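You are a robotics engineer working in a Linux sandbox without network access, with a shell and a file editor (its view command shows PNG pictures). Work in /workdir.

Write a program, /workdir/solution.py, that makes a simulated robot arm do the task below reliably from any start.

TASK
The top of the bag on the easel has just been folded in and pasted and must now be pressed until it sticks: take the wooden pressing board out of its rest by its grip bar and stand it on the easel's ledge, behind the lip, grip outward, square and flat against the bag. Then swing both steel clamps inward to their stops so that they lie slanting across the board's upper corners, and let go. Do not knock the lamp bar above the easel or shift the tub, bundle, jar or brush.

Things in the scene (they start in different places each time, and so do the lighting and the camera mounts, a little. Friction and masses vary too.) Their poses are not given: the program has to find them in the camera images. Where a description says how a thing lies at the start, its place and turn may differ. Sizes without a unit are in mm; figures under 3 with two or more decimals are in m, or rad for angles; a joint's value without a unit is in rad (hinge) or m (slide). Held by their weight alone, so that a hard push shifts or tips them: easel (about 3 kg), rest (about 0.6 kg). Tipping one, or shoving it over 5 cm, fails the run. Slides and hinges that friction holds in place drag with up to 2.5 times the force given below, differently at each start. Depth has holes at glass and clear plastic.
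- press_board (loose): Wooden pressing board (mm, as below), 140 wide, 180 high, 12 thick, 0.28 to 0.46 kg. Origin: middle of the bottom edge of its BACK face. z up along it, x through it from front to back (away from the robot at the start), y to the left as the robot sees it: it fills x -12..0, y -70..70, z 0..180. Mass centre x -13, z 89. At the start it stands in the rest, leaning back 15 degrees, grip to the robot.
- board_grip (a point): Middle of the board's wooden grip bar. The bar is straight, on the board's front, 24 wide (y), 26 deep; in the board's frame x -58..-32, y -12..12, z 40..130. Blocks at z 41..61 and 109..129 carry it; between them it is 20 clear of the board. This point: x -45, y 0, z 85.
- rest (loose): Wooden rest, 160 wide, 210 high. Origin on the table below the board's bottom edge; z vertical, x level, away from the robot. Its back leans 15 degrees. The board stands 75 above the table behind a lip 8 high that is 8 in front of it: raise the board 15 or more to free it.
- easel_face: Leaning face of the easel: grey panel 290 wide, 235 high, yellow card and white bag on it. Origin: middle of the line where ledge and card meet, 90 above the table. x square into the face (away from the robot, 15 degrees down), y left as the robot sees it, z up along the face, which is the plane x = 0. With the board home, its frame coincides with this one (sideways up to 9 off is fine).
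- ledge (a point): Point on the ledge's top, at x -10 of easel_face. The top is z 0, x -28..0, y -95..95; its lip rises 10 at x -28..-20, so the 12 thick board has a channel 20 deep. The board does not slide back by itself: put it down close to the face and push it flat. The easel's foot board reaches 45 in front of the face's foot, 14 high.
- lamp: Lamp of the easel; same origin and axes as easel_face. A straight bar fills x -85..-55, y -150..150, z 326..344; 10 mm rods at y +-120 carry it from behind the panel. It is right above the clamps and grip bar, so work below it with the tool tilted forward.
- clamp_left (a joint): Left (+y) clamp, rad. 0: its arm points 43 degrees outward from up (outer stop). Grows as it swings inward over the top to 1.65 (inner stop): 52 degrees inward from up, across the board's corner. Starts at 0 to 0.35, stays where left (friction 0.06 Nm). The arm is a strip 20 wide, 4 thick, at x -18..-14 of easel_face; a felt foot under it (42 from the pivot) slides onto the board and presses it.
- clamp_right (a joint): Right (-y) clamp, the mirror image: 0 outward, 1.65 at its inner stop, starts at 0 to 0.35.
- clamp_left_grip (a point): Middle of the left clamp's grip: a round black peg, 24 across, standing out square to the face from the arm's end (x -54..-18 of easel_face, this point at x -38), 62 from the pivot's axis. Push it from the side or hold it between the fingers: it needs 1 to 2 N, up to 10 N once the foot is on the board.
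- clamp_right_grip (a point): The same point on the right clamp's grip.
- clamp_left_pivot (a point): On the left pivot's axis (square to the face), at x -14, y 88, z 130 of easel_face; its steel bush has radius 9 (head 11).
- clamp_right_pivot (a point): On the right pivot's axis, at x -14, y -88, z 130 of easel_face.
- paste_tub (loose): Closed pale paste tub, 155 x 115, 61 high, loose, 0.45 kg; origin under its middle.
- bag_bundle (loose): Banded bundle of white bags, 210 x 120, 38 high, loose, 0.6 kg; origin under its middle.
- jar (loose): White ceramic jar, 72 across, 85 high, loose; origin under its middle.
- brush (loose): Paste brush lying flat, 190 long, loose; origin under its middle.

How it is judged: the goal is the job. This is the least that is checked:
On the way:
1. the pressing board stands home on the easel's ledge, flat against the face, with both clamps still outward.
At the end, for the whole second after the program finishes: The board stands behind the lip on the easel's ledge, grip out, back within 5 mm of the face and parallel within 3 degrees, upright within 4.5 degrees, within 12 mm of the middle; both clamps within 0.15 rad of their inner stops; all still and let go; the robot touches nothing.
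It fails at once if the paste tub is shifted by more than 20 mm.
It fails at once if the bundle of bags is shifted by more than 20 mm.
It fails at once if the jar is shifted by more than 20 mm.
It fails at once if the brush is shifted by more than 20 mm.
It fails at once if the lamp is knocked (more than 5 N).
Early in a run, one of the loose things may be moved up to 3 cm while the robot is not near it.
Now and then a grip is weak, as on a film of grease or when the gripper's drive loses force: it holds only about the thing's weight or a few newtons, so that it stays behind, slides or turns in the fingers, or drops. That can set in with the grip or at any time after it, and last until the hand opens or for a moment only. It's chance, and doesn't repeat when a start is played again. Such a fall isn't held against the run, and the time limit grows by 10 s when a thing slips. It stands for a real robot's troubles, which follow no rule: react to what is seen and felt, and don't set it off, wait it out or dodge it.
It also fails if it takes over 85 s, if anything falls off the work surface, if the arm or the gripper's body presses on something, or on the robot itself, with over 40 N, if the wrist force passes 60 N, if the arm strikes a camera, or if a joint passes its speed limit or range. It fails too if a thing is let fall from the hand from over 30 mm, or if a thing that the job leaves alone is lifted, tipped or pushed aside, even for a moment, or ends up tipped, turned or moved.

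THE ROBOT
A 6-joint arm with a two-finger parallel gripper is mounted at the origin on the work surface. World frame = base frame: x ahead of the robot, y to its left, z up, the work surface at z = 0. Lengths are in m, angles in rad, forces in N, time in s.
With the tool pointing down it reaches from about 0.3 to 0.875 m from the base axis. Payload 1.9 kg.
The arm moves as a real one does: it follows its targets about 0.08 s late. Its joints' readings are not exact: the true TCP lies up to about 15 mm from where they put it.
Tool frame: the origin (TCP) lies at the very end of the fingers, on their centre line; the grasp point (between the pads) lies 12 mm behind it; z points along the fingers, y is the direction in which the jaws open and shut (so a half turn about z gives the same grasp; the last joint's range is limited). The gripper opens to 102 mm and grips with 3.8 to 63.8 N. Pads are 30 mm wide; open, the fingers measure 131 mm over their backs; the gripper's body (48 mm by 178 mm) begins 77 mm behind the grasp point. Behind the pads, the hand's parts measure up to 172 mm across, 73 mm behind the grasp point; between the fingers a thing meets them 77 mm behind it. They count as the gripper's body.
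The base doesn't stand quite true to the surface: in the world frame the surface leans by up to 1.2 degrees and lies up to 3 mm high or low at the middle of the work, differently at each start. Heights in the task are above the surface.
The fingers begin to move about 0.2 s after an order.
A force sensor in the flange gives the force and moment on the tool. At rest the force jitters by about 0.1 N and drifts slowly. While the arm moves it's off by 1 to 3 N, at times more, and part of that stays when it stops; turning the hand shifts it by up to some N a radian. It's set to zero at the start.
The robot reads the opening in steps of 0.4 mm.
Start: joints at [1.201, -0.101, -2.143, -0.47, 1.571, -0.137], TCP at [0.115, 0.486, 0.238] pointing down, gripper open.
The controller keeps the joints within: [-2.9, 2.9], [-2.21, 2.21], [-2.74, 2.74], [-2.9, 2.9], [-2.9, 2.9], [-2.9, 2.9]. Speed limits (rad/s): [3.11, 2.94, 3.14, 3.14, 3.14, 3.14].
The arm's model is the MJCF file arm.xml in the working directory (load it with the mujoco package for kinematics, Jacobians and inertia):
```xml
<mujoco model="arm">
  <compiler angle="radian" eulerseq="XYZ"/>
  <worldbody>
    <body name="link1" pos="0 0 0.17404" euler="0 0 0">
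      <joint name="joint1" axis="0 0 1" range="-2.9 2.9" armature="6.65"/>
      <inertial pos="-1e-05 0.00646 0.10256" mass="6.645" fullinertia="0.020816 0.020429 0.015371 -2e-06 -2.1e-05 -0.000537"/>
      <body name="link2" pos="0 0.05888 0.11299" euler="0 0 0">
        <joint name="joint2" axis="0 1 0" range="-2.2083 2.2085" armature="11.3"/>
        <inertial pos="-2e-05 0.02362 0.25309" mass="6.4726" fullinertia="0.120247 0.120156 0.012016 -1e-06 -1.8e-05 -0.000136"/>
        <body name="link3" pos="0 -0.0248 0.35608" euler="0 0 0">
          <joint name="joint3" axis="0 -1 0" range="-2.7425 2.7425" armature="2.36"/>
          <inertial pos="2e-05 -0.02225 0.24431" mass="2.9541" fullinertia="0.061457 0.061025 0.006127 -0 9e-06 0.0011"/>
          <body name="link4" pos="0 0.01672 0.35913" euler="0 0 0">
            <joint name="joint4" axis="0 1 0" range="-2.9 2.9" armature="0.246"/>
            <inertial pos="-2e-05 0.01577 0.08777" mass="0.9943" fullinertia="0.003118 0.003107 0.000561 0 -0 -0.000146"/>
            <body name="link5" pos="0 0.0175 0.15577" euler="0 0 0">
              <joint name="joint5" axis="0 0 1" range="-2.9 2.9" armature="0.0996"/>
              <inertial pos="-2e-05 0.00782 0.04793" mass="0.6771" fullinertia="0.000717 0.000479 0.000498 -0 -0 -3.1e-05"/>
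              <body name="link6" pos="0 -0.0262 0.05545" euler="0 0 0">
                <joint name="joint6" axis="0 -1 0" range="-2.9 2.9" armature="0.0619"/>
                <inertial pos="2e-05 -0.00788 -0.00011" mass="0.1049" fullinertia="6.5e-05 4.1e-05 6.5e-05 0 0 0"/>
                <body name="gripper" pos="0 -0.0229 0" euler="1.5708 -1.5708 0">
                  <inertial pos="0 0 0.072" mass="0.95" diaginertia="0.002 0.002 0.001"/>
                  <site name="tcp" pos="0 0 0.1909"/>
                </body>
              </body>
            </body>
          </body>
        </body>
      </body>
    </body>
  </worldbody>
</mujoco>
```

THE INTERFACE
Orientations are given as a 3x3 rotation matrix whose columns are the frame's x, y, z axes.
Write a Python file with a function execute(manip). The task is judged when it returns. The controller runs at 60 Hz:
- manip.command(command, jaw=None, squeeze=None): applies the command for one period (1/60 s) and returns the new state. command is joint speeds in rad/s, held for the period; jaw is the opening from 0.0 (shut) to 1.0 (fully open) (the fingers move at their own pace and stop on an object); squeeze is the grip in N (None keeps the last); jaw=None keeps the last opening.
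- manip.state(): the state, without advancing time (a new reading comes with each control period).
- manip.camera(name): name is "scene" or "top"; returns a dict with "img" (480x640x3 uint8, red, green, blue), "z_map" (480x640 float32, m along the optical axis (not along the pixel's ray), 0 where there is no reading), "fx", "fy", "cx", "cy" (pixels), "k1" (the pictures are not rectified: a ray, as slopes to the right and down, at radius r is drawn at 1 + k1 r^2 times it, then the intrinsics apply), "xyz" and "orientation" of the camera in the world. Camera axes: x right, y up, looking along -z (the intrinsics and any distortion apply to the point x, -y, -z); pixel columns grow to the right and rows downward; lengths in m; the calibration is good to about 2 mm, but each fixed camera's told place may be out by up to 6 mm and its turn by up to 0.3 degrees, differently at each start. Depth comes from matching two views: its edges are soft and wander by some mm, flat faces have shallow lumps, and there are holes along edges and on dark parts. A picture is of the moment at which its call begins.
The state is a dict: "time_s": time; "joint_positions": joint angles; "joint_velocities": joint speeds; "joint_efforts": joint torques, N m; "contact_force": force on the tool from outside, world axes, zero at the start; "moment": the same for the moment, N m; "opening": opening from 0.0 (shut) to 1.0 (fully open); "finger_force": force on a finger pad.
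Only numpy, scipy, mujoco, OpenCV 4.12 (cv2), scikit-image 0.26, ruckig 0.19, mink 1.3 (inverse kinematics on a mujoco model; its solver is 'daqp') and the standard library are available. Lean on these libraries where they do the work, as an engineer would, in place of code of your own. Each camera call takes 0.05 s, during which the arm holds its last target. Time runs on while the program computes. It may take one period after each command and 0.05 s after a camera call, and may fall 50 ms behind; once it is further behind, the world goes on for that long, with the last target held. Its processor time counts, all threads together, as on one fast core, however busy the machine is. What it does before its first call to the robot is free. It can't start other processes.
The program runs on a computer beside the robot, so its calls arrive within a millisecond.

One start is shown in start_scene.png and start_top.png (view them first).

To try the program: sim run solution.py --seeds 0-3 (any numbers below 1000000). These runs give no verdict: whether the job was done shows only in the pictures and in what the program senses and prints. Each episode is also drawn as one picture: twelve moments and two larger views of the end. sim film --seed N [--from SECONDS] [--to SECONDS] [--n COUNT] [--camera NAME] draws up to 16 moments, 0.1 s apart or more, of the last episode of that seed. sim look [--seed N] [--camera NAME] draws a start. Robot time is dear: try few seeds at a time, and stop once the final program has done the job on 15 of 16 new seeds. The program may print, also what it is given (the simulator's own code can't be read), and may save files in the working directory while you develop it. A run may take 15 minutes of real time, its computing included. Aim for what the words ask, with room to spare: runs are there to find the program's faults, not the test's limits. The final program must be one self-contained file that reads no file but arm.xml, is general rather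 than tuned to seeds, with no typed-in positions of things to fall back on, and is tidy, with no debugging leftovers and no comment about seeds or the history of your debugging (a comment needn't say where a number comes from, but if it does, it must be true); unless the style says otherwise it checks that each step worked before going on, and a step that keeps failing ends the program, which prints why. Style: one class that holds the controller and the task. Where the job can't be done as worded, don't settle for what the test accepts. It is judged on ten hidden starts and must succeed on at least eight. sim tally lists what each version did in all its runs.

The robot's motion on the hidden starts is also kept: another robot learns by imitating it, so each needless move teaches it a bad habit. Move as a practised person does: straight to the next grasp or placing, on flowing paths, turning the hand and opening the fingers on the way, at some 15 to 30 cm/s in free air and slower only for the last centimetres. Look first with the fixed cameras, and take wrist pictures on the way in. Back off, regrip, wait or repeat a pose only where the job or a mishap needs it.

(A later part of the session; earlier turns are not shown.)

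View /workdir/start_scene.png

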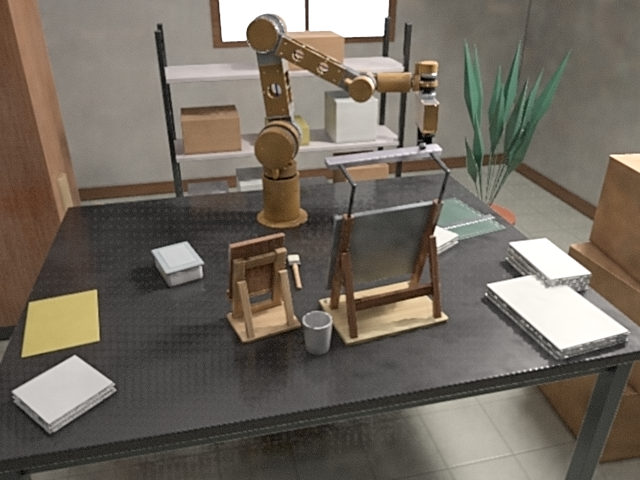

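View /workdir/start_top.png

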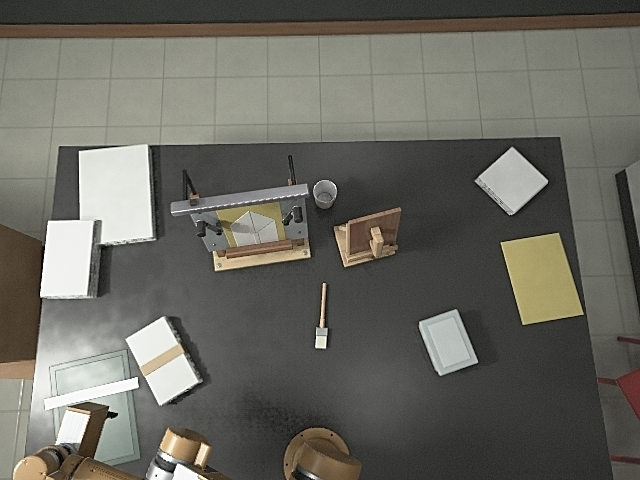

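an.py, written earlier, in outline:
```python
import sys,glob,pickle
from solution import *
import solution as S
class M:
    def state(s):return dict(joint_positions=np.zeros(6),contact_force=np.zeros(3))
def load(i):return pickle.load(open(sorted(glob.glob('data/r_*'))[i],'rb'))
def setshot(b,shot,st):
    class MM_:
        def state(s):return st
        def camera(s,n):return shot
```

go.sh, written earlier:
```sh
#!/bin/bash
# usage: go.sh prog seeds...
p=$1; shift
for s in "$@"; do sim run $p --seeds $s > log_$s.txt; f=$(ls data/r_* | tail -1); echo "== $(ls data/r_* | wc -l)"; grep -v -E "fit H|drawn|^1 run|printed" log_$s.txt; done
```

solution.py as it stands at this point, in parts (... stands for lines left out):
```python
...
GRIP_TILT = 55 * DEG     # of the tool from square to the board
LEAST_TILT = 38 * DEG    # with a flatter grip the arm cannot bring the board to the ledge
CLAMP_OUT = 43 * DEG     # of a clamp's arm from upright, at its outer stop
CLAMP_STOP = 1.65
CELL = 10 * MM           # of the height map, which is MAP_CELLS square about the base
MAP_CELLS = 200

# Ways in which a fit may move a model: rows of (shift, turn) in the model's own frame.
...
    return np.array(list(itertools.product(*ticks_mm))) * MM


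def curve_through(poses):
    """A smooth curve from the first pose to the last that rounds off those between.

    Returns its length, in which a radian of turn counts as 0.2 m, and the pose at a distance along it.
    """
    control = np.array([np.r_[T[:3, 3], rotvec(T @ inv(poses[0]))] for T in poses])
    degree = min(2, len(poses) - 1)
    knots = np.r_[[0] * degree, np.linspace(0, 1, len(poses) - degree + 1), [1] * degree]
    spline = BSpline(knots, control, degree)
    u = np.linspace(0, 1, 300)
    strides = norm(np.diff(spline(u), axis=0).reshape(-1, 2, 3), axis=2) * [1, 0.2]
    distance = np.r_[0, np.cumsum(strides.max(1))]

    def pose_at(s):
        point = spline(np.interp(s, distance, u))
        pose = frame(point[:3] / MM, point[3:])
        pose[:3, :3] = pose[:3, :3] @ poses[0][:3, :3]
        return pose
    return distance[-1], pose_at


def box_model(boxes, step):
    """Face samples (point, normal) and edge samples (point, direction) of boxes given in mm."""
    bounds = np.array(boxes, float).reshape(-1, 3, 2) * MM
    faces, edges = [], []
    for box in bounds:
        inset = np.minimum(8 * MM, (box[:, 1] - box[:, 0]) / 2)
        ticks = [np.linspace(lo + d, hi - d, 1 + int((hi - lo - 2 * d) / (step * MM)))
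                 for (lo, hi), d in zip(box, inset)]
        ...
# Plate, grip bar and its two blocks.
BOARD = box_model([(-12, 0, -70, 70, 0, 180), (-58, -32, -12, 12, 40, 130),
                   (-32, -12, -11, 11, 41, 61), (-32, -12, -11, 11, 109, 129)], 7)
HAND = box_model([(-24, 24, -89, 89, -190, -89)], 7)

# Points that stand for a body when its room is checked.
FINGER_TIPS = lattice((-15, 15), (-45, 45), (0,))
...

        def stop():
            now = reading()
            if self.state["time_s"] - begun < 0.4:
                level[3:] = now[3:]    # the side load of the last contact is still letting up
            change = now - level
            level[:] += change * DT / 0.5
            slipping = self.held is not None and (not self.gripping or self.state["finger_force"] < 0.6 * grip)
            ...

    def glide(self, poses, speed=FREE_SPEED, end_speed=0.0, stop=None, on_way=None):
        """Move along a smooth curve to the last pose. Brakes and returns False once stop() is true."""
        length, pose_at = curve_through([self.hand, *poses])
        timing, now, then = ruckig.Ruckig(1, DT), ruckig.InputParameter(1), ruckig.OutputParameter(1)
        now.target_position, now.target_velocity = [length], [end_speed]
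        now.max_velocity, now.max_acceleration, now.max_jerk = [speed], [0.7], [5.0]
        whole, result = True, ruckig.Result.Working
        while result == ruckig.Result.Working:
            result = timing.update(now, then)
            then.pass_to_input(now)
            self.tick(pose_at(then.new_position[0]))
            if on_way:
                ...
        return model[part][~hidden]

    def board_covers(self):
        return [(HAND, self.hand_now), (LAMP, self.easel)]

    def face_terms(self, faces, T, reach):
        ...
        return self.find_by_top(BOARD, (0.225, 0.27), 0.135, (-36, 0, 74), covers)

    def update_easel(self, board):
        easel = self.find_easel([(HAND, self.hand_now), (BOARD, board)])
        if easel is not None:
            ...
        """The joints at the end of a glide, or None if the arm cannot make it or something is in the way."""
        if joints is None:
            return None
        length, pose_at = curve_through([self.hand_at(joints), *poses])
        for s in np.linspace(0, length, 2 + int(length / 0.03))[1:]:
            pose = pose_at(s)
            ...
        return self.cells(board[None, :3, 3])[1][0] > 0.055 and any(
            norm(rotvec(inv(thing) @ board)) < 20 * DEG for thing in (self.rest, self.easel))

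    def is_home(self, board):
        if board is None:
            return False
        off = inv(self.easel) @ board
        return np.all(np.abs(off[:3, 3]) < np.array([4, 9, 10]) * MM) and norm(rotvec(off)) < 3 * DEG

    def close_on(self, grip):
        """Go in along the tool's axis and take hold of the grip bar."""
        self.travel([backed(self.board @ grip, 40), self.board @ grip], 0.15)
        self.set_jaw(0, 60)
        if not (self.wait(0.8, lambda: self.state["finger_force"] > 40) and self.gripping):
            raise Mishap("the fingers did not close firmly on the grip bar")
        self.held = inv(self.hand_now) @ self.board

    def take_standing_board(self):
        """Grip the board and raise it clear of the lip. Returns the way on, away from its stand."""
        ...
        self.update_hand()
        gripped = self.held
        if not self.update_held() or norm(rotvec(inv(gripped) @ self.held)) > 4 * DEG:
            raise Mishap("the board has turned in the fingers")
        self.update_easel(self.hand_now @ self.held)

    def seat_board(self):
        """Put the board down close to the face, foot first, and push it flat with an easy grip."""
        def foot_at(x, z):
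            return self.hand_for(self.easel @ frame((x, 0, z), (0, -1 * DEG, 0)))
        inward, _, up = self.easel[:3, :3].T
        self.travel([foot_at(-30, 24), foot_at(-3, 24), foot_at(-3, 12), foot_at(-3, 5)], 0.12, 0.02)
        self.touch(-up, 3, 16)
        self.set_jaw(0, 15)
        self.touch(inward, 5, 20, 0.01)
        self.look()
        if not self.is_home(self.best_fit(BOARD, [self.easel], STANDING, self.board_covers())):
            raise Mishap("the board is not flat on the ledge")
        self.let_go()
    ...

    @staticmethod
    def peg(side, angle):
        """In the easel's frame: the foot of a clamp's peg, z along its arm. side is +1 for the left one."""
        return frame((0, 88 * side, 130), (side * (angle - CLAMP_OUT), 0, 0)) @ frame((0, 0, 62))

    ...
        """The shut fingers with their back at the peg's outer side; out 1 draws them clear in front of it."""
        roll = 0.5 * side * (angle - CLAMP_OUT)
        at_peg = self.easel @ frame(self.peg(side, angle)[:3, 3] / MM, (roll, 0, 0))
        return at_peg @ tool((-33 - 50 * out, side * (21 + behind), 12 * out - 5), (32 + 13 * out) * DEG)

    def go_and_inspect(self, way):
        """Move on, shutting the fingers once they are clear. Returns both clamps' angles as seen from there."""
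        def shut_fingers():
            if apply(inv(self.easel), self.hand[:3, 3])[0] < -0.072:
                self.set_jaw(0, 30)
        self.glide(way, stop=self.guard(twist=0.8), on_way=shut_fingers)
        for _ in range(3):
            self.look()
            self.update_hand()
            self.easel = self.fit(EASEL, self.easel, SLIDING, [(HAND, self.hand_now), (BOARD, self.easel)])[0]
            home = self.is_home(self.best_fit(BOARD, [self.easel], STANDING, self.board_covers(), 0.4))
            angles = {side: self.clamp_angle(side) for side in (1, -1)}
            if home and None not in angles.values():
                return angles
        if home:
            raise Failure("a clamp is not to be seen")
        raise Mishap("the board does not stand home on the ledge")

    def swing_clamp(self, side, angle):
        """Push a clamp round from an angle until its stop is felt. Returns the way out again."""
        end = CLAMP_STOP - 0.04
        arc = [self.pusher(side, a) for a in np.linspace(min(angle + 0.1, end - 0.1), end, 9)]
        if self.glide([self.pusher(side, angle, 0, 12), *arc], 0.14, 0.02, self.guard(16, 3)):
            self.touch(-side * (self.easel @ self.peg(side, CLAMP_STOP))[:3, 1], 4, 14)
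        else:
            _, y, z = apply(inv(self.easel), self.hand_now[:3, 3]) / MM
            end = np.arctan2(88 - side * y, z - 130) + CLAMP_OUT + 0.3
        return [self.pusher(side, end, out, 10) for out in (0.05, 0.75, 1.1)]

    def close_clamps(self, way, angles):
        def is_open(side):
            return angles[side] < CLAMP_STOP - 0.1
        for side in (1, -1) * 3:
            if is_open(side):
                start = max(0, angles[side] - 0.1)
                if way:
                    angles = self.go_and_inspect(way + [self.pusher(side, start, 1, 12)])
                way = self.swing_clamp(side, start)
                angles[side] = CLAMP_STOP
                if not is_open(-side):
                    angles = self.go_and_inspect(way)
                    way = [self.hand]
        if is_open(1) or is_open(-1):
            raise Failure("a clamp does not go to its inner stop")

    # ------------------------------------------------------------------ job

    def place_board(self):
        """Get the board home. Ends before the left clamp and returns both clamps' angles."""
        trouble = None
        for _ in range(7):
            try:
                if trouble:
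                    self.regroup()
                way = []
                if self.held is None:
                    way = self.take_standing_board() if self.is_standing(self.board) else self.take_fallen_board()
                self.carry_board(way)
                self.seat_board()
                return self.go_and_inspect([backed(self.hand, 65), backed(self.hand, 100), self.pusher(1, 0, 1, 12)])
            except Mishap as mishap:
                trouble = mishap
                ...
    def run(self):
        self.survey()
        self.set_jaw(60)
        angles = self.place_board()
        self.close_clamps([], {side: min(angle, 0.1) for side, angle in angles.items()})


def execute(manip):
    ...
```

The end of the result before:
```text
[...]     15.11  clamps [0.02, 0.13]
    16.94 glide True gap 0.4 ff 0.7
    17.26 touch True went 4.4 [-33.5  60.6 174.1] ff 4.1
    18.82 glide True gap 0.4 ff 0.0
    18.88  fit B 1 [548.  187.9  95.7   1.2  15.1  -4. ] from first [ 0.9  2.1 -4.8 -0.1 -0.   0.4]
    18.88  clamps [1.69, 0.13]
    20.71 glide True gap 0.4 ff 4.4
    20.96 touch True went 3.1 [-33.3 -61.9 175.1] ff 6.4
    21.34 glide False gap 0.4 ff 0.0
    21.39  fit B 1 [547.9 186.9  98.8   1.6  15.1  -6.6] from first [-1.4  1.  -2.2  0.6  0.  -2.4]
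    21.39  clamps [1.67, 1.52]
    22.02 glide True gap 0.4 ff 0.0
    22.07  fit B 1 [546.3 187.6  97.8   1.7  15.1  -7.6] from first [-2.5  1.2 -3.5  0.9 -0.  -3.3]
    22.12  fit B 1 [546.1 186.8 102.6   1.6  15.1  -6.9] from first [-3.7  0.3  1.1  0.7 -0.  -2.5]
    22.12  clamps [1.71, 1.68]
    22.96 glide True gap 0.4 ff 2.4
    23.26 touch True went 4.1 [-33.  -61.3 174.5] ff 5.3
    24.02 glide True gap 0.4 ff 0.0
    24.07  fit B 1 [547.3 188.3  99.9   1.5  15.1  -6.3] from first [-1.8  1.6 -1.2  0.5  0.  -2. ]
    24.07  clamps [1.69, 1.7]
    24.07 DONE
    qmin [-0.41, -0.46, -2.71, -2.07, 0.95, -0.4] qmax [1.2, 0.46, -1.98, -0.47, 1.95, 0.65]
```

```bash
cd /workdir; python an.py 15 7.7 8.6 3; python an.py 15 19 21.4 6; python an.py 14 11 13.4 6;python an.py 15
```

View /workdir/pics/a.png

```text
7.72 glide439 [-101.6    0.9  103.6] [ 5.2 -0.7 -2.7] F [-7.3  8.5 -1.7] M [-19.  40. -26.] 23.7 60.0
7.77 glide439 [-98.8   1.1 104.7] [ 7.5 -1.1 -3.7] F [-6.7  8.4 -2.6] M [-19.  40. -28.] 23.7 60.0
7.82 glide439 [-94.5   1.  105.1] [ 9.  -1.4 -4. ] F [-7.1  8.9 -2.9] M [-20.  36. -28.] 23.7 60.0
7.87 glide439 [-89.    0.6 104.6] [ 9.5 -1.3 -3.5] F [-7.2  8.5 -3.5] M [-17.  35. -26.] 23.7 60.0
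7.92 glide439 [-82.9   0.1 103.6] [ 9.4 -1.  -2.4] F [-6.9  6.9 -3. ] M [-19.  36. -27.] 23.7 60.0
7.97 glide439 [-76.8  -0.5 102.6] [ 9.3 -0.7 -1.3] F [-7.2  9.  -2.8] M [-21.  38. -30.] 23.7 60.0
8.02 glide439 [-70.7  -1.  101.8] [ 9.1 -0.4 -0.5] F [-7.4  9.5 -2.3] M [-19.  36. -28.] 23.7 60.0
8.07 glide439 [-64.6  -1.4 101.5] [ 9.1 -0.2 -0.2] F [-6.5  8.3 -2.2] M [-20.  39. -28.] 23.7 60.0
8.12 glide439 [-58.6  -1.6 101.4] [ 9.   0.  -0.1] F [-6.5  9.  -2.8] M [-21.  37. -30.] 23.7 60.0
8.17 glide439 [-52.6  -1.7 101.2] [ 8.9  0.2 -1.1] F [-6.1  9.2 -2.5] M [-20.  41. -29.] 23.7 60.0
8.22 glide439 [-46.6  -1.7 101.3] [ 6.9  0.1 -5.1] F [-6.6  8.2 -3.1] M [-19.  35. -28.] 23.7 60.0
8.27 glide439 [-41.3  -1.6 100.4] [ 1.6  0.1 -9.5] F [-8.9  8.5 -4.5] M [-18.  11. -27.] 23.7 60.0
8.32 glide439 [-38.8  -1.6  95.9] [-0.8  0.  -9. ] F [ 0.2  9.4 -5.2] M [-26. 206. -82.] 23.7 60.0
8.37 glide439 [-38.4  -2.   89.9] [-1.2  0.4 -4.1] F [-5.3 10.  -2.2] M [-22.  93. -43.] 23.7 60.0
8.42  [-38.6  -2.4  85.3] [-1.   0.8  0.5] F [-7.1  9.3 -1.5] M [-22.  50. -30.] 23.7 60.0
8.47  [-38.9  -2.5  83.8] [-0.7  0.9  2. ] F [-7.9  9.  -1.5] M [-21.  47. -28.] 23.7 60.0
8.52  [-39.   -2.2  85. ] [-0.6  0.6  0.8] F [-7.4  8.7 -2.6] M [-19.  37. -29.] 23.7 60.0
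8.57  [-39.1  -1.9  86.5] [-0.5  0.3 -0.7] F [-7.9  8.8 -2.8] M [-19.  34. -26.] 23.7 60.0
19.04 glide1101 [ -81.7 -164.7  172.3] [ 3.1 -0.1 -2.9] F [-6.1 12.  -6.4] M [-32.  18. -49.] 0.4 0.0
19.14 glide1101 [ -77.4 -164.3  176.2] [ 8.5  0.9 -9. ] F [-4.4 12.3 -7.2] M [-29.  21. -45.] 0.4 0.0
19.24 glide1101 [ -67.1 -162.9  175. ] [ 11.4   1.7 -10.5] F [-2.8 11.5 -7.9] M [-24.  22. -44.] 0.4 0.0
19.34 glide1101 [ -53.4 -160.4  166.4] [11.1  2.5 -4.1] F [-5.3 12.5 -4.8] M [-25.  30. -49.] 0.4 0.0
19.44 glide1101 [ -39.2 -156.8  159.5] [6.2 6.9 4.8] F [-4.2 12.1 -7.3] M [-22.  26. -52.] 0.4 0.0
19.54 glide1101 [ -30.1 -148.8  150. ] [-2.9  9.1 21.6] F [-6.4 12.4 -4.8] M [-24.  45. -53.] 0.4 0.0
19.64 glide1101 [ -31.5 -138.3  164.4] [-1.5  5.5 12.6] F [-4.7 11.1 -6.3] M [-33.  49. -64.] 0.4 1.0
19.74 glide1101 [ -33.4 -130.4  178.2] [0.4 5.2 3.2] F [-3.7 12.4 -6.7] M [-34.  48. -67.] 0.4 0.9
19.84 glide1101 [ -33.6 -123.2  183.1] [0.6 5.9 1.5] F [-3.7 13.5 -7.6] M [-37.  17. -80.] 0.4 1.3
19.94 glide1101 [ -33.4 -115.4  186.3] [0.4 6.3 0.4] F [-3.1 12.9 -9.8] M [-34.   5. -77.] 0.4 1.3
20.04 glide1101 [ -33.3 -107.1  188.1] [ 0.3  6.2 -0.5] F [ -3.3  11.5 -10.2] M [-27.  -0. -67.] 0.4 1.2
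20.14 glide1101 [-33.5 -98.7 189.1] [ 0.5  6.1 -1.8] F [-6.3 11.4 -9.4] M [-25. -10. -59.] 0.4 1.0
20.24 glide1101 [-33.5 -90.4 188.9] [ 0.5  5.8 -3. ] F [-4.  10.2 -9.5] M [-21.  -3. -54.] 0.4 1.0
20.34 glide1101 [-33.6 -82.3 187.1] [ 0.6  5.3 -3.7] F [-4.1  9.9 -9.6] M [-18.   2. -48.] 0.4 0.9
20.44 glide1101 [-33.6 -74.7 184.2] [ 0.6  4.7 -4.4] F [ -3.8   7.4 -10.6] M [-14.   1. -40.] 0.4 0.8
20.54 glide1101 [-33.5 -67.7 179.4] [ 0.5  2.7 -2.9] F [-4.2  6.8 -9.6] M [ -8.   6. -31.] 0.4 0.8
20.64 glide1101 [-33.4 -62.3 175.1] [ 0.4 -0.4 -0.1] F [-5.2  7.3 -8.2] M [ -4.  11. -27.] 0.4 0.7
20.74 touch1211 [-33.3 -61.9 175.1] [ 0.3  0.1 -1. ] F [  0.9  12.5 -12.6] M [ -76.   -3. -140.] 0.4 4.2
20.84 touch1211 [-33.3 -62.  175.2] [ 0.3  1.4 -2.6] F [  0.4  11.9 -13.3] M [ -68.   -8. -124.] 0.4 3.7
20.94 touch1211 [-33.3 -61.9 175.2] [ 0.3  2.6 -4.1] F [  3.  15. -16.] M [-111.  -41. -184.] 0.4 5.9
21.04 glide1226 [-33.2 -61.8 175.2] [ 0.2  1.1 -2.7] F [  2.   14.7 -16.1] M [-107.  -48. -176.] 0.4 5.7
21.14 glide1226 [-33.3 -61.7 175.2] [-1.4 -2.5 -0.1] F [ -0.5  10.4 -14.3] M [ -64.  -41. -106.] 0.4 3.6
21.24 glide1226 [-35.  -64.2 172.5] [-7.9 -4.9  7.7] F [-6.   5.7 -7.3] M [ 12.  29. -10.] 0.4 0.0
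21.34 glide1226 [-43.4 -68.8 175.9] [-4.5 -0.8  6.1] F [-6.1  6.5 -5.9] M [ 11.  37. -15.] 0.4 0.0
11.02 glide628 [-80.2 164.5 176.7] [ 7.4 -0.7 -9.2] F [ 0.9 -0.6 -1. ] M [22. 46.  5.] 0.4 0.0
11.12 glide628 [-70.7 163.6 177. ] [ 10.9  -1.8 -12.1] F [-0.1 -0.5 -1.2] M [18. 51.  7.] 0.4 0.0
11.22 glide628 [-57.3 161.  169.3] [11.  -2.1 -6.6] F [-0.2 -0.2  1.5] M [21. 61.  8.] 0.4 0.0
11.32 glide628 [-43.  157.6 162.7] [ 9.3 -4.3 -0.3] F [ 0.4 -1.4  1.3] M [19. 62.  9.] 0.4 0.0
11.42 glide628 [-31.4 150.8 153.6] [-1.6 -8.9 16.1] F [-0.6 -1.9  3.2] M [26. 80. 16.] 0.4 0.0
11.52 glide628 [-30.4 139.9 161.6] [-2.6 -5.1 13.9] F [-0.4 -0.3  1.8] M [ 7. 67.  2.] 0.4 0.0
11.62 glide628 [-32.3 132.  178.3] [-0.7 -4.5  2. ] F [ 0.6 -1.5 -0.1] M [20. 80. 24.] 0.4 0.7
11.72 glide628 [-32.9 125.  184.7] [-0.1 -5.3 -0.9] F [0.4 0.1 0.1] M [16. 55. 35.] 0.4 0.9
11.82 glide628 [-32.8 117.3 188.2] [-0.2 -5.8 -2. ] F [ 2.6 -0.6 -2.1] M [18. 42. 38.] 0.4 1.0
11.92 glide628 [-32.8 109.  190.2] [-0.2 -5.8 -2.7] F [ 0.8  0.4 -2.4] M [10. 38. 29.] 0.4 0.9
12.02 glide628 [-32.8 100.5 191.1] [-0.2 -5.5 -3.6] F [ 1.2  1.1 -2.1] M [ 2. 40. 17.] 0.4 0.8
12.12 glide628 [-32.8  92.1 190.9] [-0.2 -5.2 -4.5] F [-0.8  1.5 -2.7] M [-9. 36.  4.] 0.4 0.7
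12.22 glide628 [-32.9  83.9 189.8] [-0.1 -4.8 -5.6] F [-0.8  1.7 -3.2] M [-7. 33.  4.] 0.4 0.6
12.32 glide628 [-33.   76.1 187.7] [ 0.  -4.2 -6.8] F [ 2.2  2.1 -1.4] M [-17.  46.  -1.] 0.4 0.6
12.42 glide628 [-33.   68.8 183.8] [-0.  -2.7 -6.5] F [ 0.9  3.7 -3.3] M [-16.  42.  -6.] 0.4 0.5
12.52 glide628 [-32.8  62.7 178.8] [-0.2  0.5 -3.4] F [ 1.5  5.2 -1.2] M [-24.  52. -12.] 0.4 0.4
12.62 touch738 [-32.8  60.2 176.6] [-0.2  1.8 -2.2] F [ 1.6  3.8 -4.8] M [-3.  9.  6.] 0.4 1.4
12.72 touch738 [-32.8  60.5 176.2] [-0.2  0.2 -3.3] F [ 1.3  3.5 -3.9] M [-8. 16.  2.] 0.4 1.2
12.82 touch738 [-32.8  61.  175.1] [-0.2 -1.5 -3.8] F [ 3.   1.5 -7.3] M [ 22. -27.  38.] 0.4 2.7
12.92 glide753 [-32.8  61.1 174.8] [-0.3 -0.6 -2.4] F [  4.9  -0.2 -10.5] M [ 57. -58.  77.] 0.4 4.4
13.02 glide753 [-32.9  61.2 174.8] [-1.2  2.1 -0.4] F [ 1.2  2.7 -6.6] M [ 14. -35.  23.] 0.4 2.5
13.12 glide753 [-34.2  63.5 171.8] [-6.8  5.1  7.7] F [0.  5.2 1.2] M [-42.  62. -29.] 0.4 0.0
13.22 glide753 [-41.8  68.9 170.3] [-12.    0.1  13.2] F [-0.7  5.   2.5] M [-39.  61. -24.] 0.4 0.0
13.32 glide753 [-55.8  69.8 180.7] [-10.6  -2.2   5.7] F [-0.7  3.8 -0.4] M [-36.  44. -23.] 0.4 0.0
```

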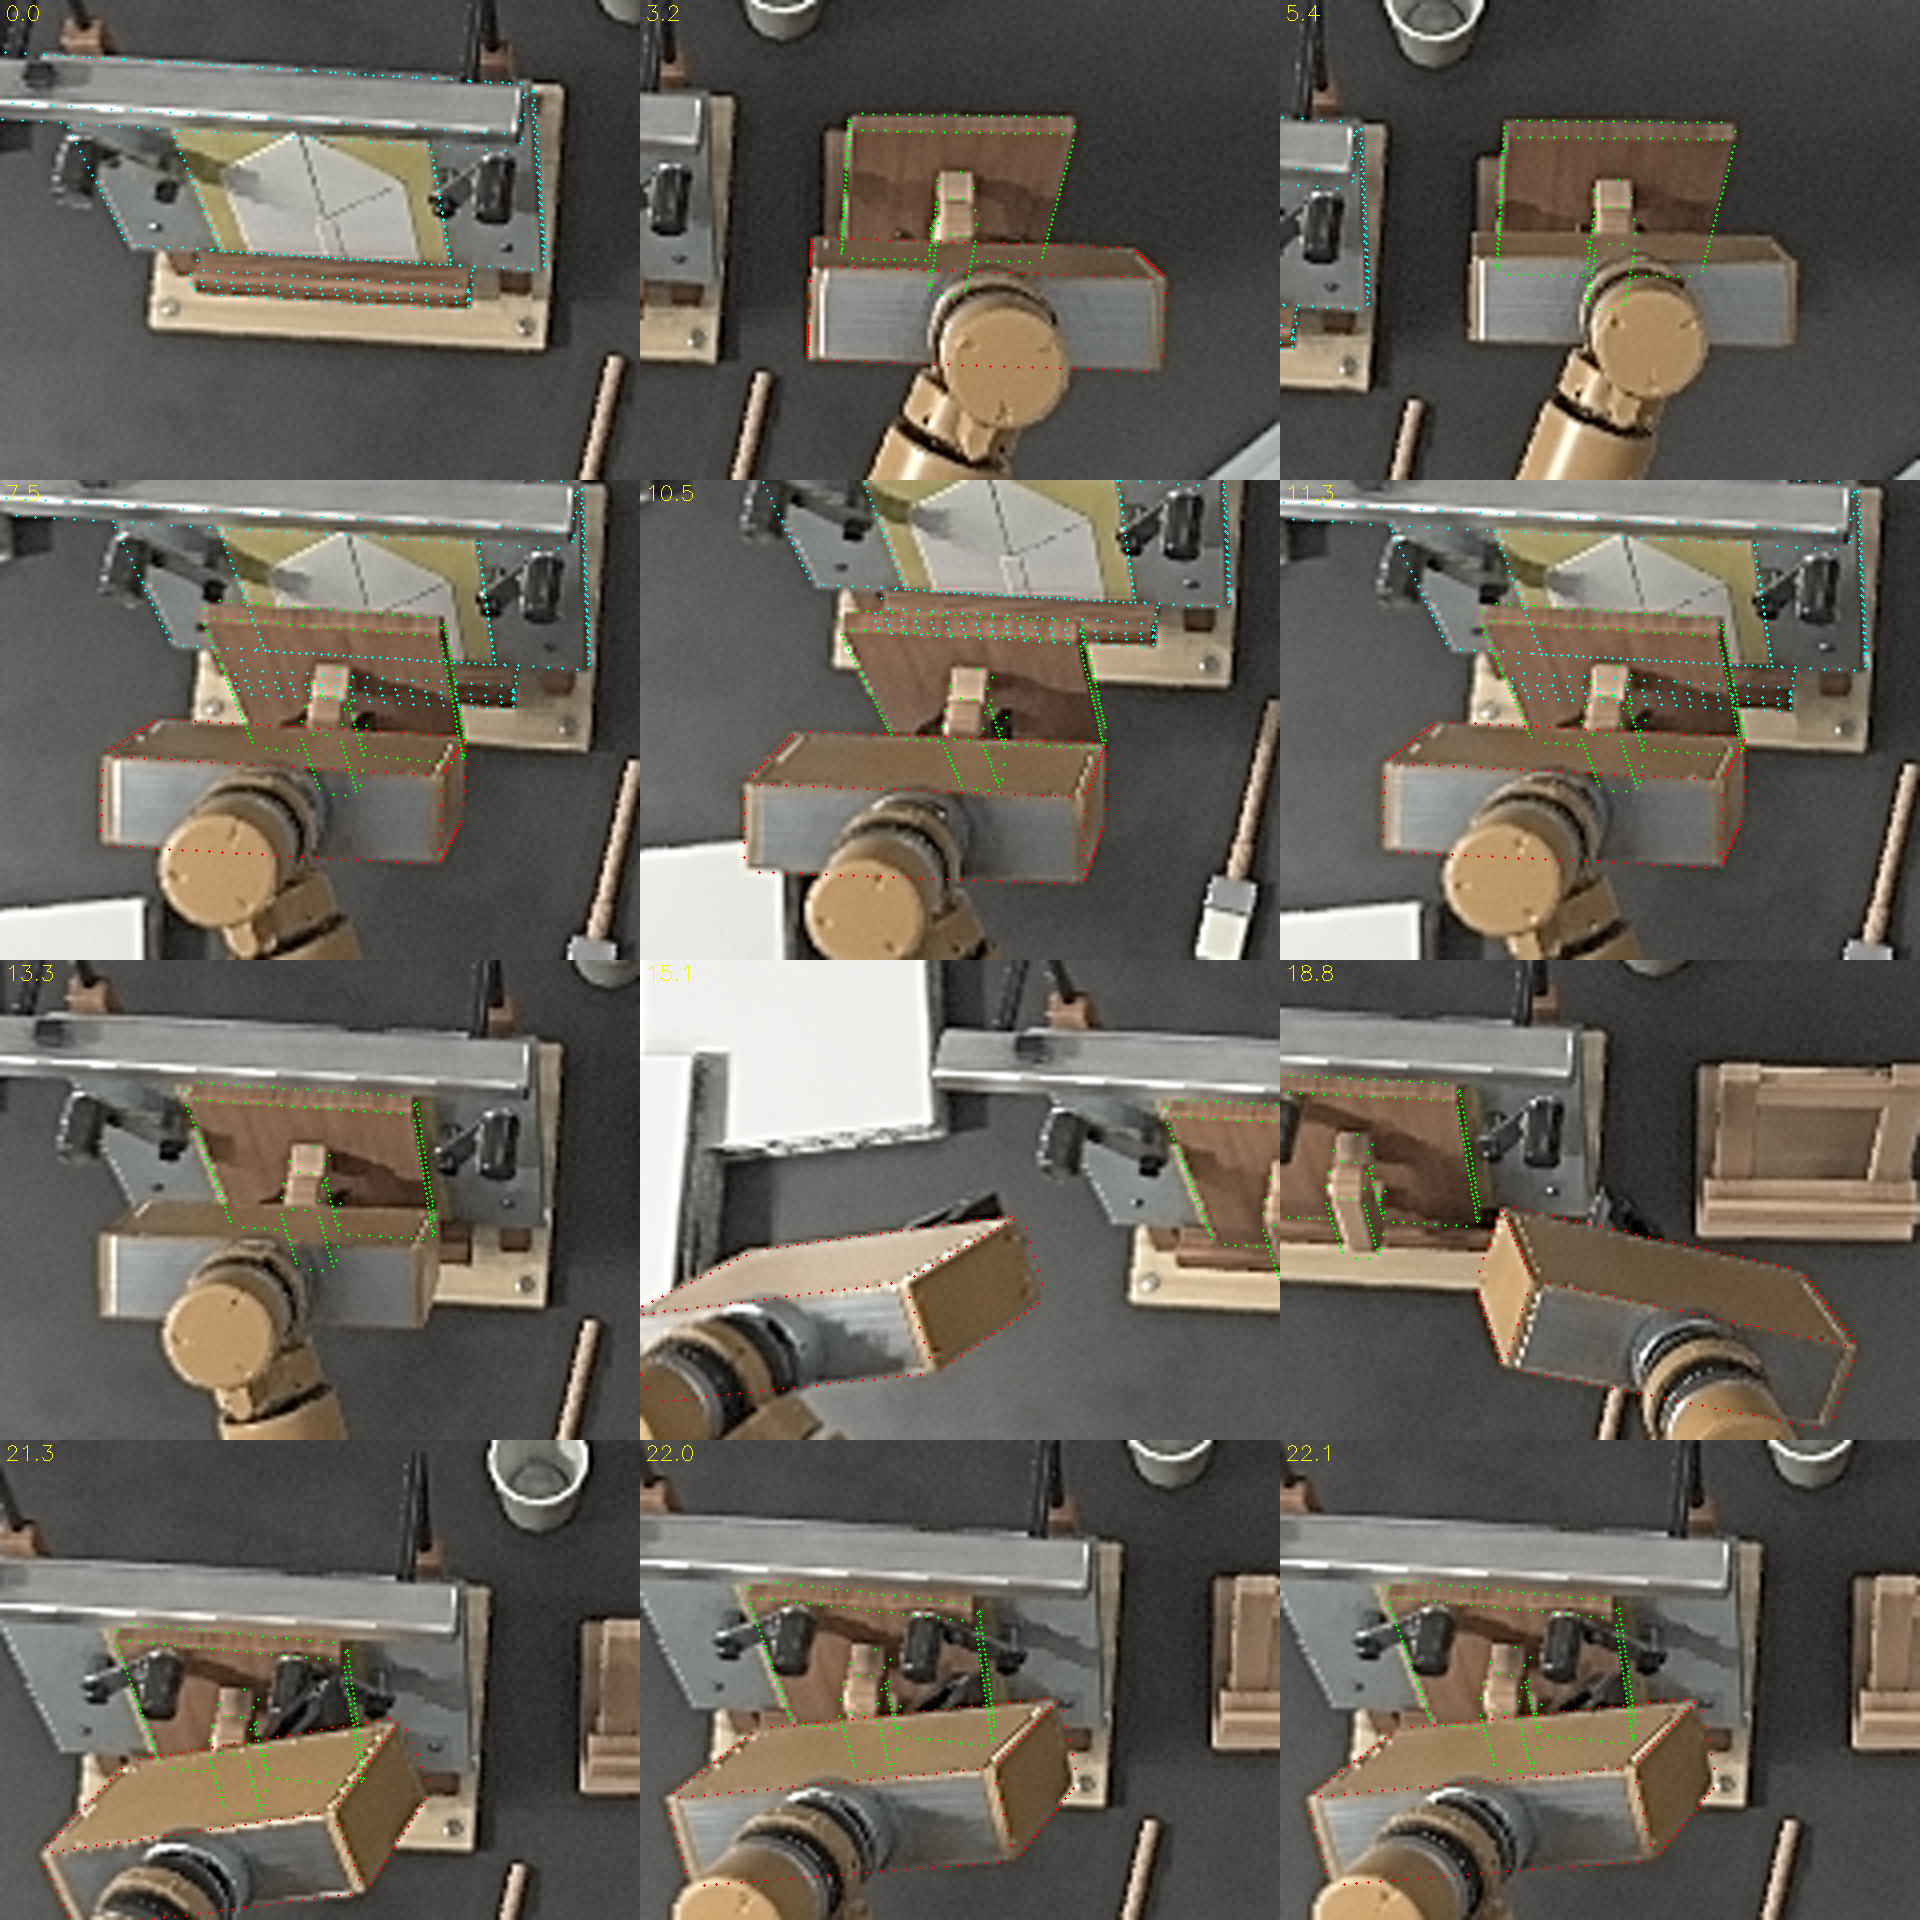

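```bash
cd /workdir; cat > ed.py <<'E'
s=open('solution.py').read()
def rep(a,b,n=1):
    global s
    assert s.count(a)>=1,a
    s=s.replace(a,b)
def between(a,b,new):
    global s
    i=s.index(a);j=s.index(b,i);s=s[:i]+new+s[j:]
between('def curve_through','def box_model','''def curve_through(poses):
    """A smooth curve from the first pose to the last that rounds off those between.

    Returns its length, in which a radian of turn counts as 0.2 m, and two functions of the
    distance along it: the pose, and the speed that the bends there and ahead allow.
    """
    control = np.array([np.r_[T[:3, 3], rotvec(T @ inv(poses[0]))] for T in poses])
    degree = min(2, len(poses) - 1)
    knots = np.r_[[0] * degree, np.linspace(0, 1, len(poses) - degree + 1), [1] * degree]
    spline = BSpline(knots, control, degree)
    u = np.linspace(0, 1, 200)
    strides = np.diff(spline(u), axis=0) * np.repeat([1, 0.2], 3)
    steps = norm(strides.reshape(-1, 2, 3), axis=2).max(1) + 1e-9
    distance = np.r_[0, np.cumsum(steps)]
    bend = norm(np.diff(strides / steps[:, None], axis=0), axis=1) / steps[1:]
    braked = 0.8 / (bend + 1e-3) + 2 * 0.5 * distance[1:-1]
    allowed = np.sqrt(np.minimum.accumulate(braked[::-1])[::-1] - 2 * 0.5 * distance[1:-1])

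    def pose_at(s):
        point = spline(np.interp(s, distance, u))
        pose = frame(point[:3] / MM, point[3:])
        pose[:3, :3] = pose[:3, :3] @ poses[0][:3, :3]
        return pose
    return distance[-1], pose_at, lambda s: max(0.05, np.interp(s, distance[1:-1], allowed))


''')
rep('length, pose_at = curve_through([self.hand, *poses])','length, pose_at, speed_at = curve_through([self.hand, *poses])')
rep('length, pose_at = curve_through([self.hand_at','length, pose_at, _ = curve_through([self.hand_at')
rep('''        now.max_velocity, now.max_acceleration, now.max_jerk = [speed], [0.7], [5.0]
''','''        now.max_acceleration, now.max_jerk = [0.7], [6.0]
''')
rep('''            result = timing.update(now, then)
''','''            here, pace = now.current_position[0], now.current_velocity[0]
            now.max_velocity = [min(speed, speed_at(here), speed_at(here + 0.08 * pace))]
            result = timing.update(now, then)
''')
rep('''            if self.state["time_s"] - begun < 0.4:
                level[3:] = now[3:]    # the side load of the last contact is still letting up
''','''            if self.state["time_s"] - begun < 0.5:
                level[:] = now    # the load of the last contact is still letting up
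''')
rep('''HAND = box_model([(-24, 24, -89, 89, -190, -89)], 7)
''','''HAND_BODY = (-24, 24, -89, 89, -190, -89)
HAND = box_model([HAND_BODY], 7)
# Body, fingers and wrist; a clamp's peg and arm. These only serve to tell what they hide.
WHOLE_HAND = box_model([HAND_BODY, (-12, 12, -20, 20, -89, 0), (-28, 28, -28, 28, -280, -190)], 50)
CLAMP = box_model([(-54, -14, -12, 12, -12, 12), (-18, -14, -8, 8, -70, 0)], 50)
''')
rep('(HAND, self.hand_now)','(WHOLE_HAND, self.hand_now)')
rep('''        self.held = inv(self.hand_now) @ self.board
''','''        # The pads centre the bar and turn it square; only an error along them stays.
        error = (inv(self.board) @ self.hand_now - grip)[:3, 3] / MM
        self.held = inv(frame(error * [1, 0, 1]) @ grip)
''')
rep('''            raise Mishap("the board has turned in the fingers")
''','''            raise Mishap("the board has turned in the fingers")
        # The picture is sure sideways; in the other directions it is about as good as what was known.
        change = inv(gripped) @ self.held
        self.held = gripped @ frame(change[:3, 3] / MM * [0.6, 1, 0.5], 0.5 * rotvec(change))
''')
rep('''        self.travel([foot_at(-30, 24), foot_at(-3, 24), foot_at(-3, 12), foot_at(-3, 5)], 0.12, 0.02)
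''','''        self.glide([foot_at(-30, 24), foot_at(-3, 24), foot_at(-3, 12), foot_at(-3, 4)], 0.12, 0.02,
                   self.guard(10, 1.5))
''')
rep('''        self.touch(-up, 3, 16)
''','''        self.touch(-up, 3, 24)
''')
rep('''self.is_home(self.best_fit(BOARD, [self.easel], STANDING, self.board_covers())):''','self.board_is_home():')
between('    def is_home','    def close_on','''    def board_is_home(self, covers=()):
        """Tilted, askew or on the lip, the board would stand out from the face on the whole."""
        board = self.best_fit(BOARD, [self.easel], SHIFT, [*self.board_covers(), *covers], 0.45)
        return board is not None and np.all(np.abs(apply(inv(self.easel), board[:3, 3])) < np.array([4, 9, 10]) * MM)

''')
rep('(32 + 13 * out)','(36 + 9 * out)')
between('    def go_and_inspect','    # ------------------------------------------------------------------ job','''    def go_and_inspect(self, way):
        """Move on, shutting the fingers once they are clear. Returns both clamps' angles as seen from there."""
        def shut_fingers():
            if apply(inv(self.easel), self.hand[:3, 3])[0] < -0.072:
                self.set_jaw(0, 30)
        for _ in range(3):
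            if self.glide(way, stop=self.guard(10, 0.9), on_way=shut_fingers):
                break
            way = [backed(self.hand, 40), backed(way[-1], 30), way[-1]]
        else:
            raise Failure("the hand keeps meeting something in front of the easel")
        for _ in range(3):
            self.look()
            self.update_hand()
            self.easel = self.fit(EASEL, self.easel, SLIDING, [(WHOLE_HAND, self.hand_now), (BOARD, self.easel)])[0]
            angles = {side: self.clamp_angle(side) for side in (LEFT, RIGHT)}
            home = self.board_is_home([(CLAMP, self.easel @ self.peg(side, angle))
                                       for side, angle in angles.items() if angle is not None])
            if home and None not in angles.values():
                return angles
        if home:
            raise Failure("a clamp is not to be seen")
        raise Mishap("the board does not stand home on the ledge")

    def before_peg(self, side, angle):
        return self.pusher(side, max(0, angle - 0.1), 1, 12)

    def swing_clamp(self, side, angle):
        """Push a clamp round from an angle until its stop is felt. Returns the way out again."""
        start, end = max(0, angle - 0.1), CLAMP_STOP - 0.07
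        arc = [self.pusher(side, a) for a in np.linspace(min(start + 0.1, end - 0.1), end, 8)]
        if self.glide([self.pusher(side, start, 0, 12), *arc], 0.14, 0.02, self.guard(16, 3)):
            self.touch(-side * (self.easel @ self.peg(side, CLAMP_STOP))[:3, 1], 4, 14)
        reached = apply(inv(self.easel), self.hand[:3, 3]) / MM
        angle = np.arctan2(88 - side * reached[1], reached[2] - 130) + CLAMP_OUT + 0.3
        return [self.pusher(side, min(angle, CLAMP_STOP), out, 10) for out in (0.1, 0.75, 1.1)]

    def close_clamps(self, angles):
        """Starts with the hand before the left peg."""
        def is_open(side):
            return angles[side] < CLAMP_STOP - 0.1
        side, angle = LEFT, 0
        for _ in range(6):
            way = self.swing_clamp(side, angle)
            if is_open(-side):
                side, angle = -side, angles[-side]
                angles = self.go_and_inspect([*way, self.before_peg(side, angle)])
                continue
            angles = self.go_and_inspect(way)
            if not (is_open(LEFT) or is_open(RIGHT)):
                return
            side = min(angles, key=angles.get)
            angle = angles[side]
            angles = self.go_and_inspect([self.before_peg(side, angle)])
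        raise Failure("a clamp does not go to its inner stop")

''')
rep('self.pusher(1, 0, 1, 12)])','self.before_peg(LEFT, 0)])')
rep('''        angles = self.place_board()
        self.close_clamps([], {side: min(angle, 0.1) for side, angle in angles.items()})
''','''        self.close_clamps(self.place_board())
''')
rep('CLAMP_STOP = 1.65\n','CLAMP_STOP = 1.65\nLEFT, RIGHT = 1, -1\n')
rep(' side is +1 for the left one.','')
open('solution.py','w').write(s)
E
python ed.py; sed -i 's/"fit H|/"fit H|fit E|glide True|/' go.sh; ./go.sh dev.py 5 0 10 11
```

```text
== 17
seed 5: ran (20.17 s, 0.05 s of it while the program computed)
  peaks (forces smoothed over 0.04 s; joint_speed as a share of its limit): {'wrist_N': 13.05, 'joint_speed': 0.57}
    0.05  fit B 1 [602.6 226.7  77.2   2.5  15.1 -11.4] from first [ 0.  -2.4  1.7  0.2  0.  -0.6]
    2.42  fit B 1 [602.3 226.4  78.2   2.5  15.1 -11.1] from first [-2.3 -2.4  2.1 -0.  -0.   0.1]
    4.47  fit B 2 [606.3 224.7 107.2   2.8  16.  -11.3] from first [-2.3 -1.2 -2.5  0.   1.3 -0.2]
    6.88  fit B 1 [ 442.2 -158.7  116.1    1.9   16.4   -5.2] from first [-0.9 -0.1 -4.8 -0.   1.1 -0. ]
    8.50 touch True went 7.1 [-2.1 -0.3 -1.6] ff 59.9
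    8.92 touch True went 3.2 [ 1.  -1.2 -1.3] ff 15.0
    8.97  fit B 1 [ 503.  -162.    80.5    1.7   15.1   -5.2] from first [ 0.  -0.6 -4.6 -0.  -0.   0. ]
    11.07  fit B 1 [ 504.3 -162.5   82.1    1.7   15.1   -5. ] from first [-0.6 -1.  -3.1 -0.   0.  -0. ]
    11.07  clamps [0.31, -0.01]
    13.48 touch True went 5.4 [-32.7  61.3 173.7] ff 4.5
    15.57  fit B 1 [ 504.4 -162.5   81.6    1.7   15.1   -5.1] from first [-0.6 -1.2 -3.6 -0.   0.  -0. ]
    15.57  clamps [1.68, -0.01]
    18.00 touch True went 5.7 [-33.4 -61.  173.9] ff 4.0
    18.82  fit B 1 [ 504.2 -162.1   82.6    1.7   15.1   -4.8] from first [-1.6 -0.6 -2.8  0.  -0.   0. ]
    18.82  clamps [1.66, 1.68]
    18.82 DONE
    qmin [-1.0, -0.3, -2.7, -1.97, 1.27, -0.73] qmax [1.2, 0.43, -2.08, -0.47, 2.24, 0.53]
== 18
seed 0: ran (20.95 s, 0.05 s of it while the program computed)
  peaks (forces smoothed over 0.04 s; joint_speed as a share of its limit): {'wrist_N': 13.6, 'joint_speed': 0.48}
    0.05  fit B 2 [ 561.  -115.5   79.5    1.1   15.1   -3.1] from first [-0.6  0.6 -2.2  0.3 -0.  -1. ]
    3.25  fit B 1 [ 560.9 -115.3   81.     1.    15.1   -2.2] from first [-2.1  2.  -1.1  0.5  0.  -1.8]
    5.33  fit B 2 [ 563.3 -117.   108.6    1.1   16.7   -1. ] from first [-3.6 -0.7 -3.7  0.   1.9  1.2]
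    7.42  fit B 1 [487.6 193.  134.9   1.2  16.2  -5.3] from first [-0.7  1.5 -3.7 -0.   0.8 -0.6]
    9.07 touch True went 8.4 [-2.1  0.2 -2.8] ff 60.0
    9.70 touch True went 5.4 [ 3.1  1.1 -2.6] ff 15.0
    9.75  fit B 1 [546.8 187.5  97.4   1.3  15.1  -4.6] from first [ 0.6  0.8 -3.7 -0.   0.  -0. ]
    11.87  fit B 1 [547.9 186.4  99.3   1.3  15.1  -4.5] from first [ 1.3  0.4 -1.6  0.  -0.   0. ]
    11.87  clamps [0.03, 0.13]
    14.35 touch True went 7.1 [-33.4  60.2 172.5] ff 4.3
    16.42  fit B 1 [547.6 186.9  99.9   1.3  15.1  -4.6] from first [ 0.4  1.1 -1.2  0.  -0.   0. ]
    16.42  clamps [1.68, 0.1]
    18.78 touch True went 5.1 [-32.9 -61.5 174.5] ff 4.2
    19.60  fit B 1 [546.7 186.6  96.2   1.3  15.1  -4.4] from first [-0.6  0.6 -5.3  0.   0.  -0. ]
    19.60  clamps [1.71, 1.7]
    19.60 DONE
    qmin [-0.41, -0.46, -2.71, -1.89, 0.97, -0.4] qmax [1.2, 0.4, -1.97, -0.47, 1.93, 0.66]
== 19
seed 10: ran (30.63 s, 0.1 s of it while the program computed)
  peaks (forces smoothed over 0.04 s; joint_speed as a share of its limit): {'wrist_N': 0.96, 'joint_speed': 0.33}
    0.05  fit B 2 [667.8 164.4  77.5   0.5  15.8   1.9] from first [ 0.6 -0.9 -1.8 -0.  -0.   0.1]
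    Trying again: the hand is not where it was sent.
    5.13  fit B 1 [668.  164.4  77.    0.5  15.8   1.9] from first [-0.1 -0.4 -2.5 -0.3  0.   1.2]
    Trying again: the hand is not where it was sent.
    9.55  fit B 1 [668.  164.3  76.9   0.4  15.8   2.2] from first [-0.1  0.7 -2.6 -0.1 -0.   0.3]
    Trying again: the hand is not where it was sent.
    13.97  fit B 1 [668.  164.5  76.9   0.4  15.8   2.2] from first [ 2.   0.6 -2.   0.1 -0.  -0.4]
    Trying again: the hand is not where it was sent.
    18.38  fit B 1 [667.9 164.4  77.3   0.4  15.8   2.1] from first [ 0.5 -0.2 -2.  -0.3 -0.   1. ]
    Trying again: the hand is not where it was sent.
    22.78  fit B 1 [667.9 164.5  77.1   0.5  15.8   1.9] from first [ 0.2 -0.2 -2.3 -0.2  0.   0.6]
    Trying again: the hand is not where it was sent.
    27.20  fit B 1 [667.9 164.5  77.3   0.5  15.8   1.7] from first [ 0.5 -1.7 -2.1 -0.4 -0.   1.4]
    Trying again: the hand is not where it was sent.
    29.23 FAIL the board could not be put on the easel: the hand is not where it was sent
    qmin [0.02, -0.86, -2.32, -0.99, 1.53, -0.23] qmax [1.2, 0.2, -2.02, 0.2, 1.58, 0.13]
== 20
seed 11: ran (20.42 s, 0.06 s of it while the program computed)
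  peaks (forces smoothed over 0.04 s; joint_speed as a share of its limit): {'wrist_N': 13.32, 'joint_speed': 0.48}
    0.05  fit B 1 [525.1 202.7  64.1  -0.5  14.7   0.1] from first [-1.4 -3.9  2.1 -0.2  0.   0.7]
    2.25  fit B 1 [525.  202.6  64.6  -0.5  14.7  -0.3] from first [-0.7 -3.1  2.7 -0.1 -0.   0.2]
    4.30  fit B 2 [525.6 203.1  94.4  -0.3  16.6  -0.2] from first [-5.7 -0.2 -1.9  0.   2.2  0.2]
    6.47  fit B 1 [ 473.4 -140.8  119.5    0.7   15.5   -8.2] from first [-2.4 -1.4 -0.6  0.   0.6 -0. ]
    7.93 touch True went 4.7 [-2.  -0.3  1.4] ff 60.0
    9.37 touch True went 13.4 [10.9 -0.2  0.1] ff 19.6
    9.42  fit B 1 [ 533.1 -145.6   80.     0.6   14.7   -8.1] from first [ 0.4  0.2 -1.1  0.  -0.  -0. ]
    11.52  fit B 1 [ 533.1 -145.5   79.5    0.6   14.7   -8. ] from first [ 0.8  0.3 -1.4 -0.  -0.  -0. ]
    11.52  clamps [0.08, 0.01]
    13.83 touch True went 3.4 [-33.   62.4 176.4] ff 3.5
    15.92  fit B 1 [ 533.5 -145.4   78.8    0.6   14.7   -8.1] from first [ 1.3  0.3 -2.  -0.   0.   0. ]
    15.92  clamps [1.67, 0.03]
    18.27 touch True went 4.4 [-33.2 -62.5 177.8] ff 5.2
    19.07  fit B 1 [ 532.5 -145.6   79.3    0.5   14.7   -7.7] from first [-0.   0.2 -1.8 -0.   0.   0. ]
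    19.07  clamps [1.66, 1.7]
    19.07 DONE
    qmin [-0.92, -0.3, -2.68, -2.0, 1.19, -0.61] qmax [1.2, 0.39, -2.14, -0.47, 2.19, 0.31]
```

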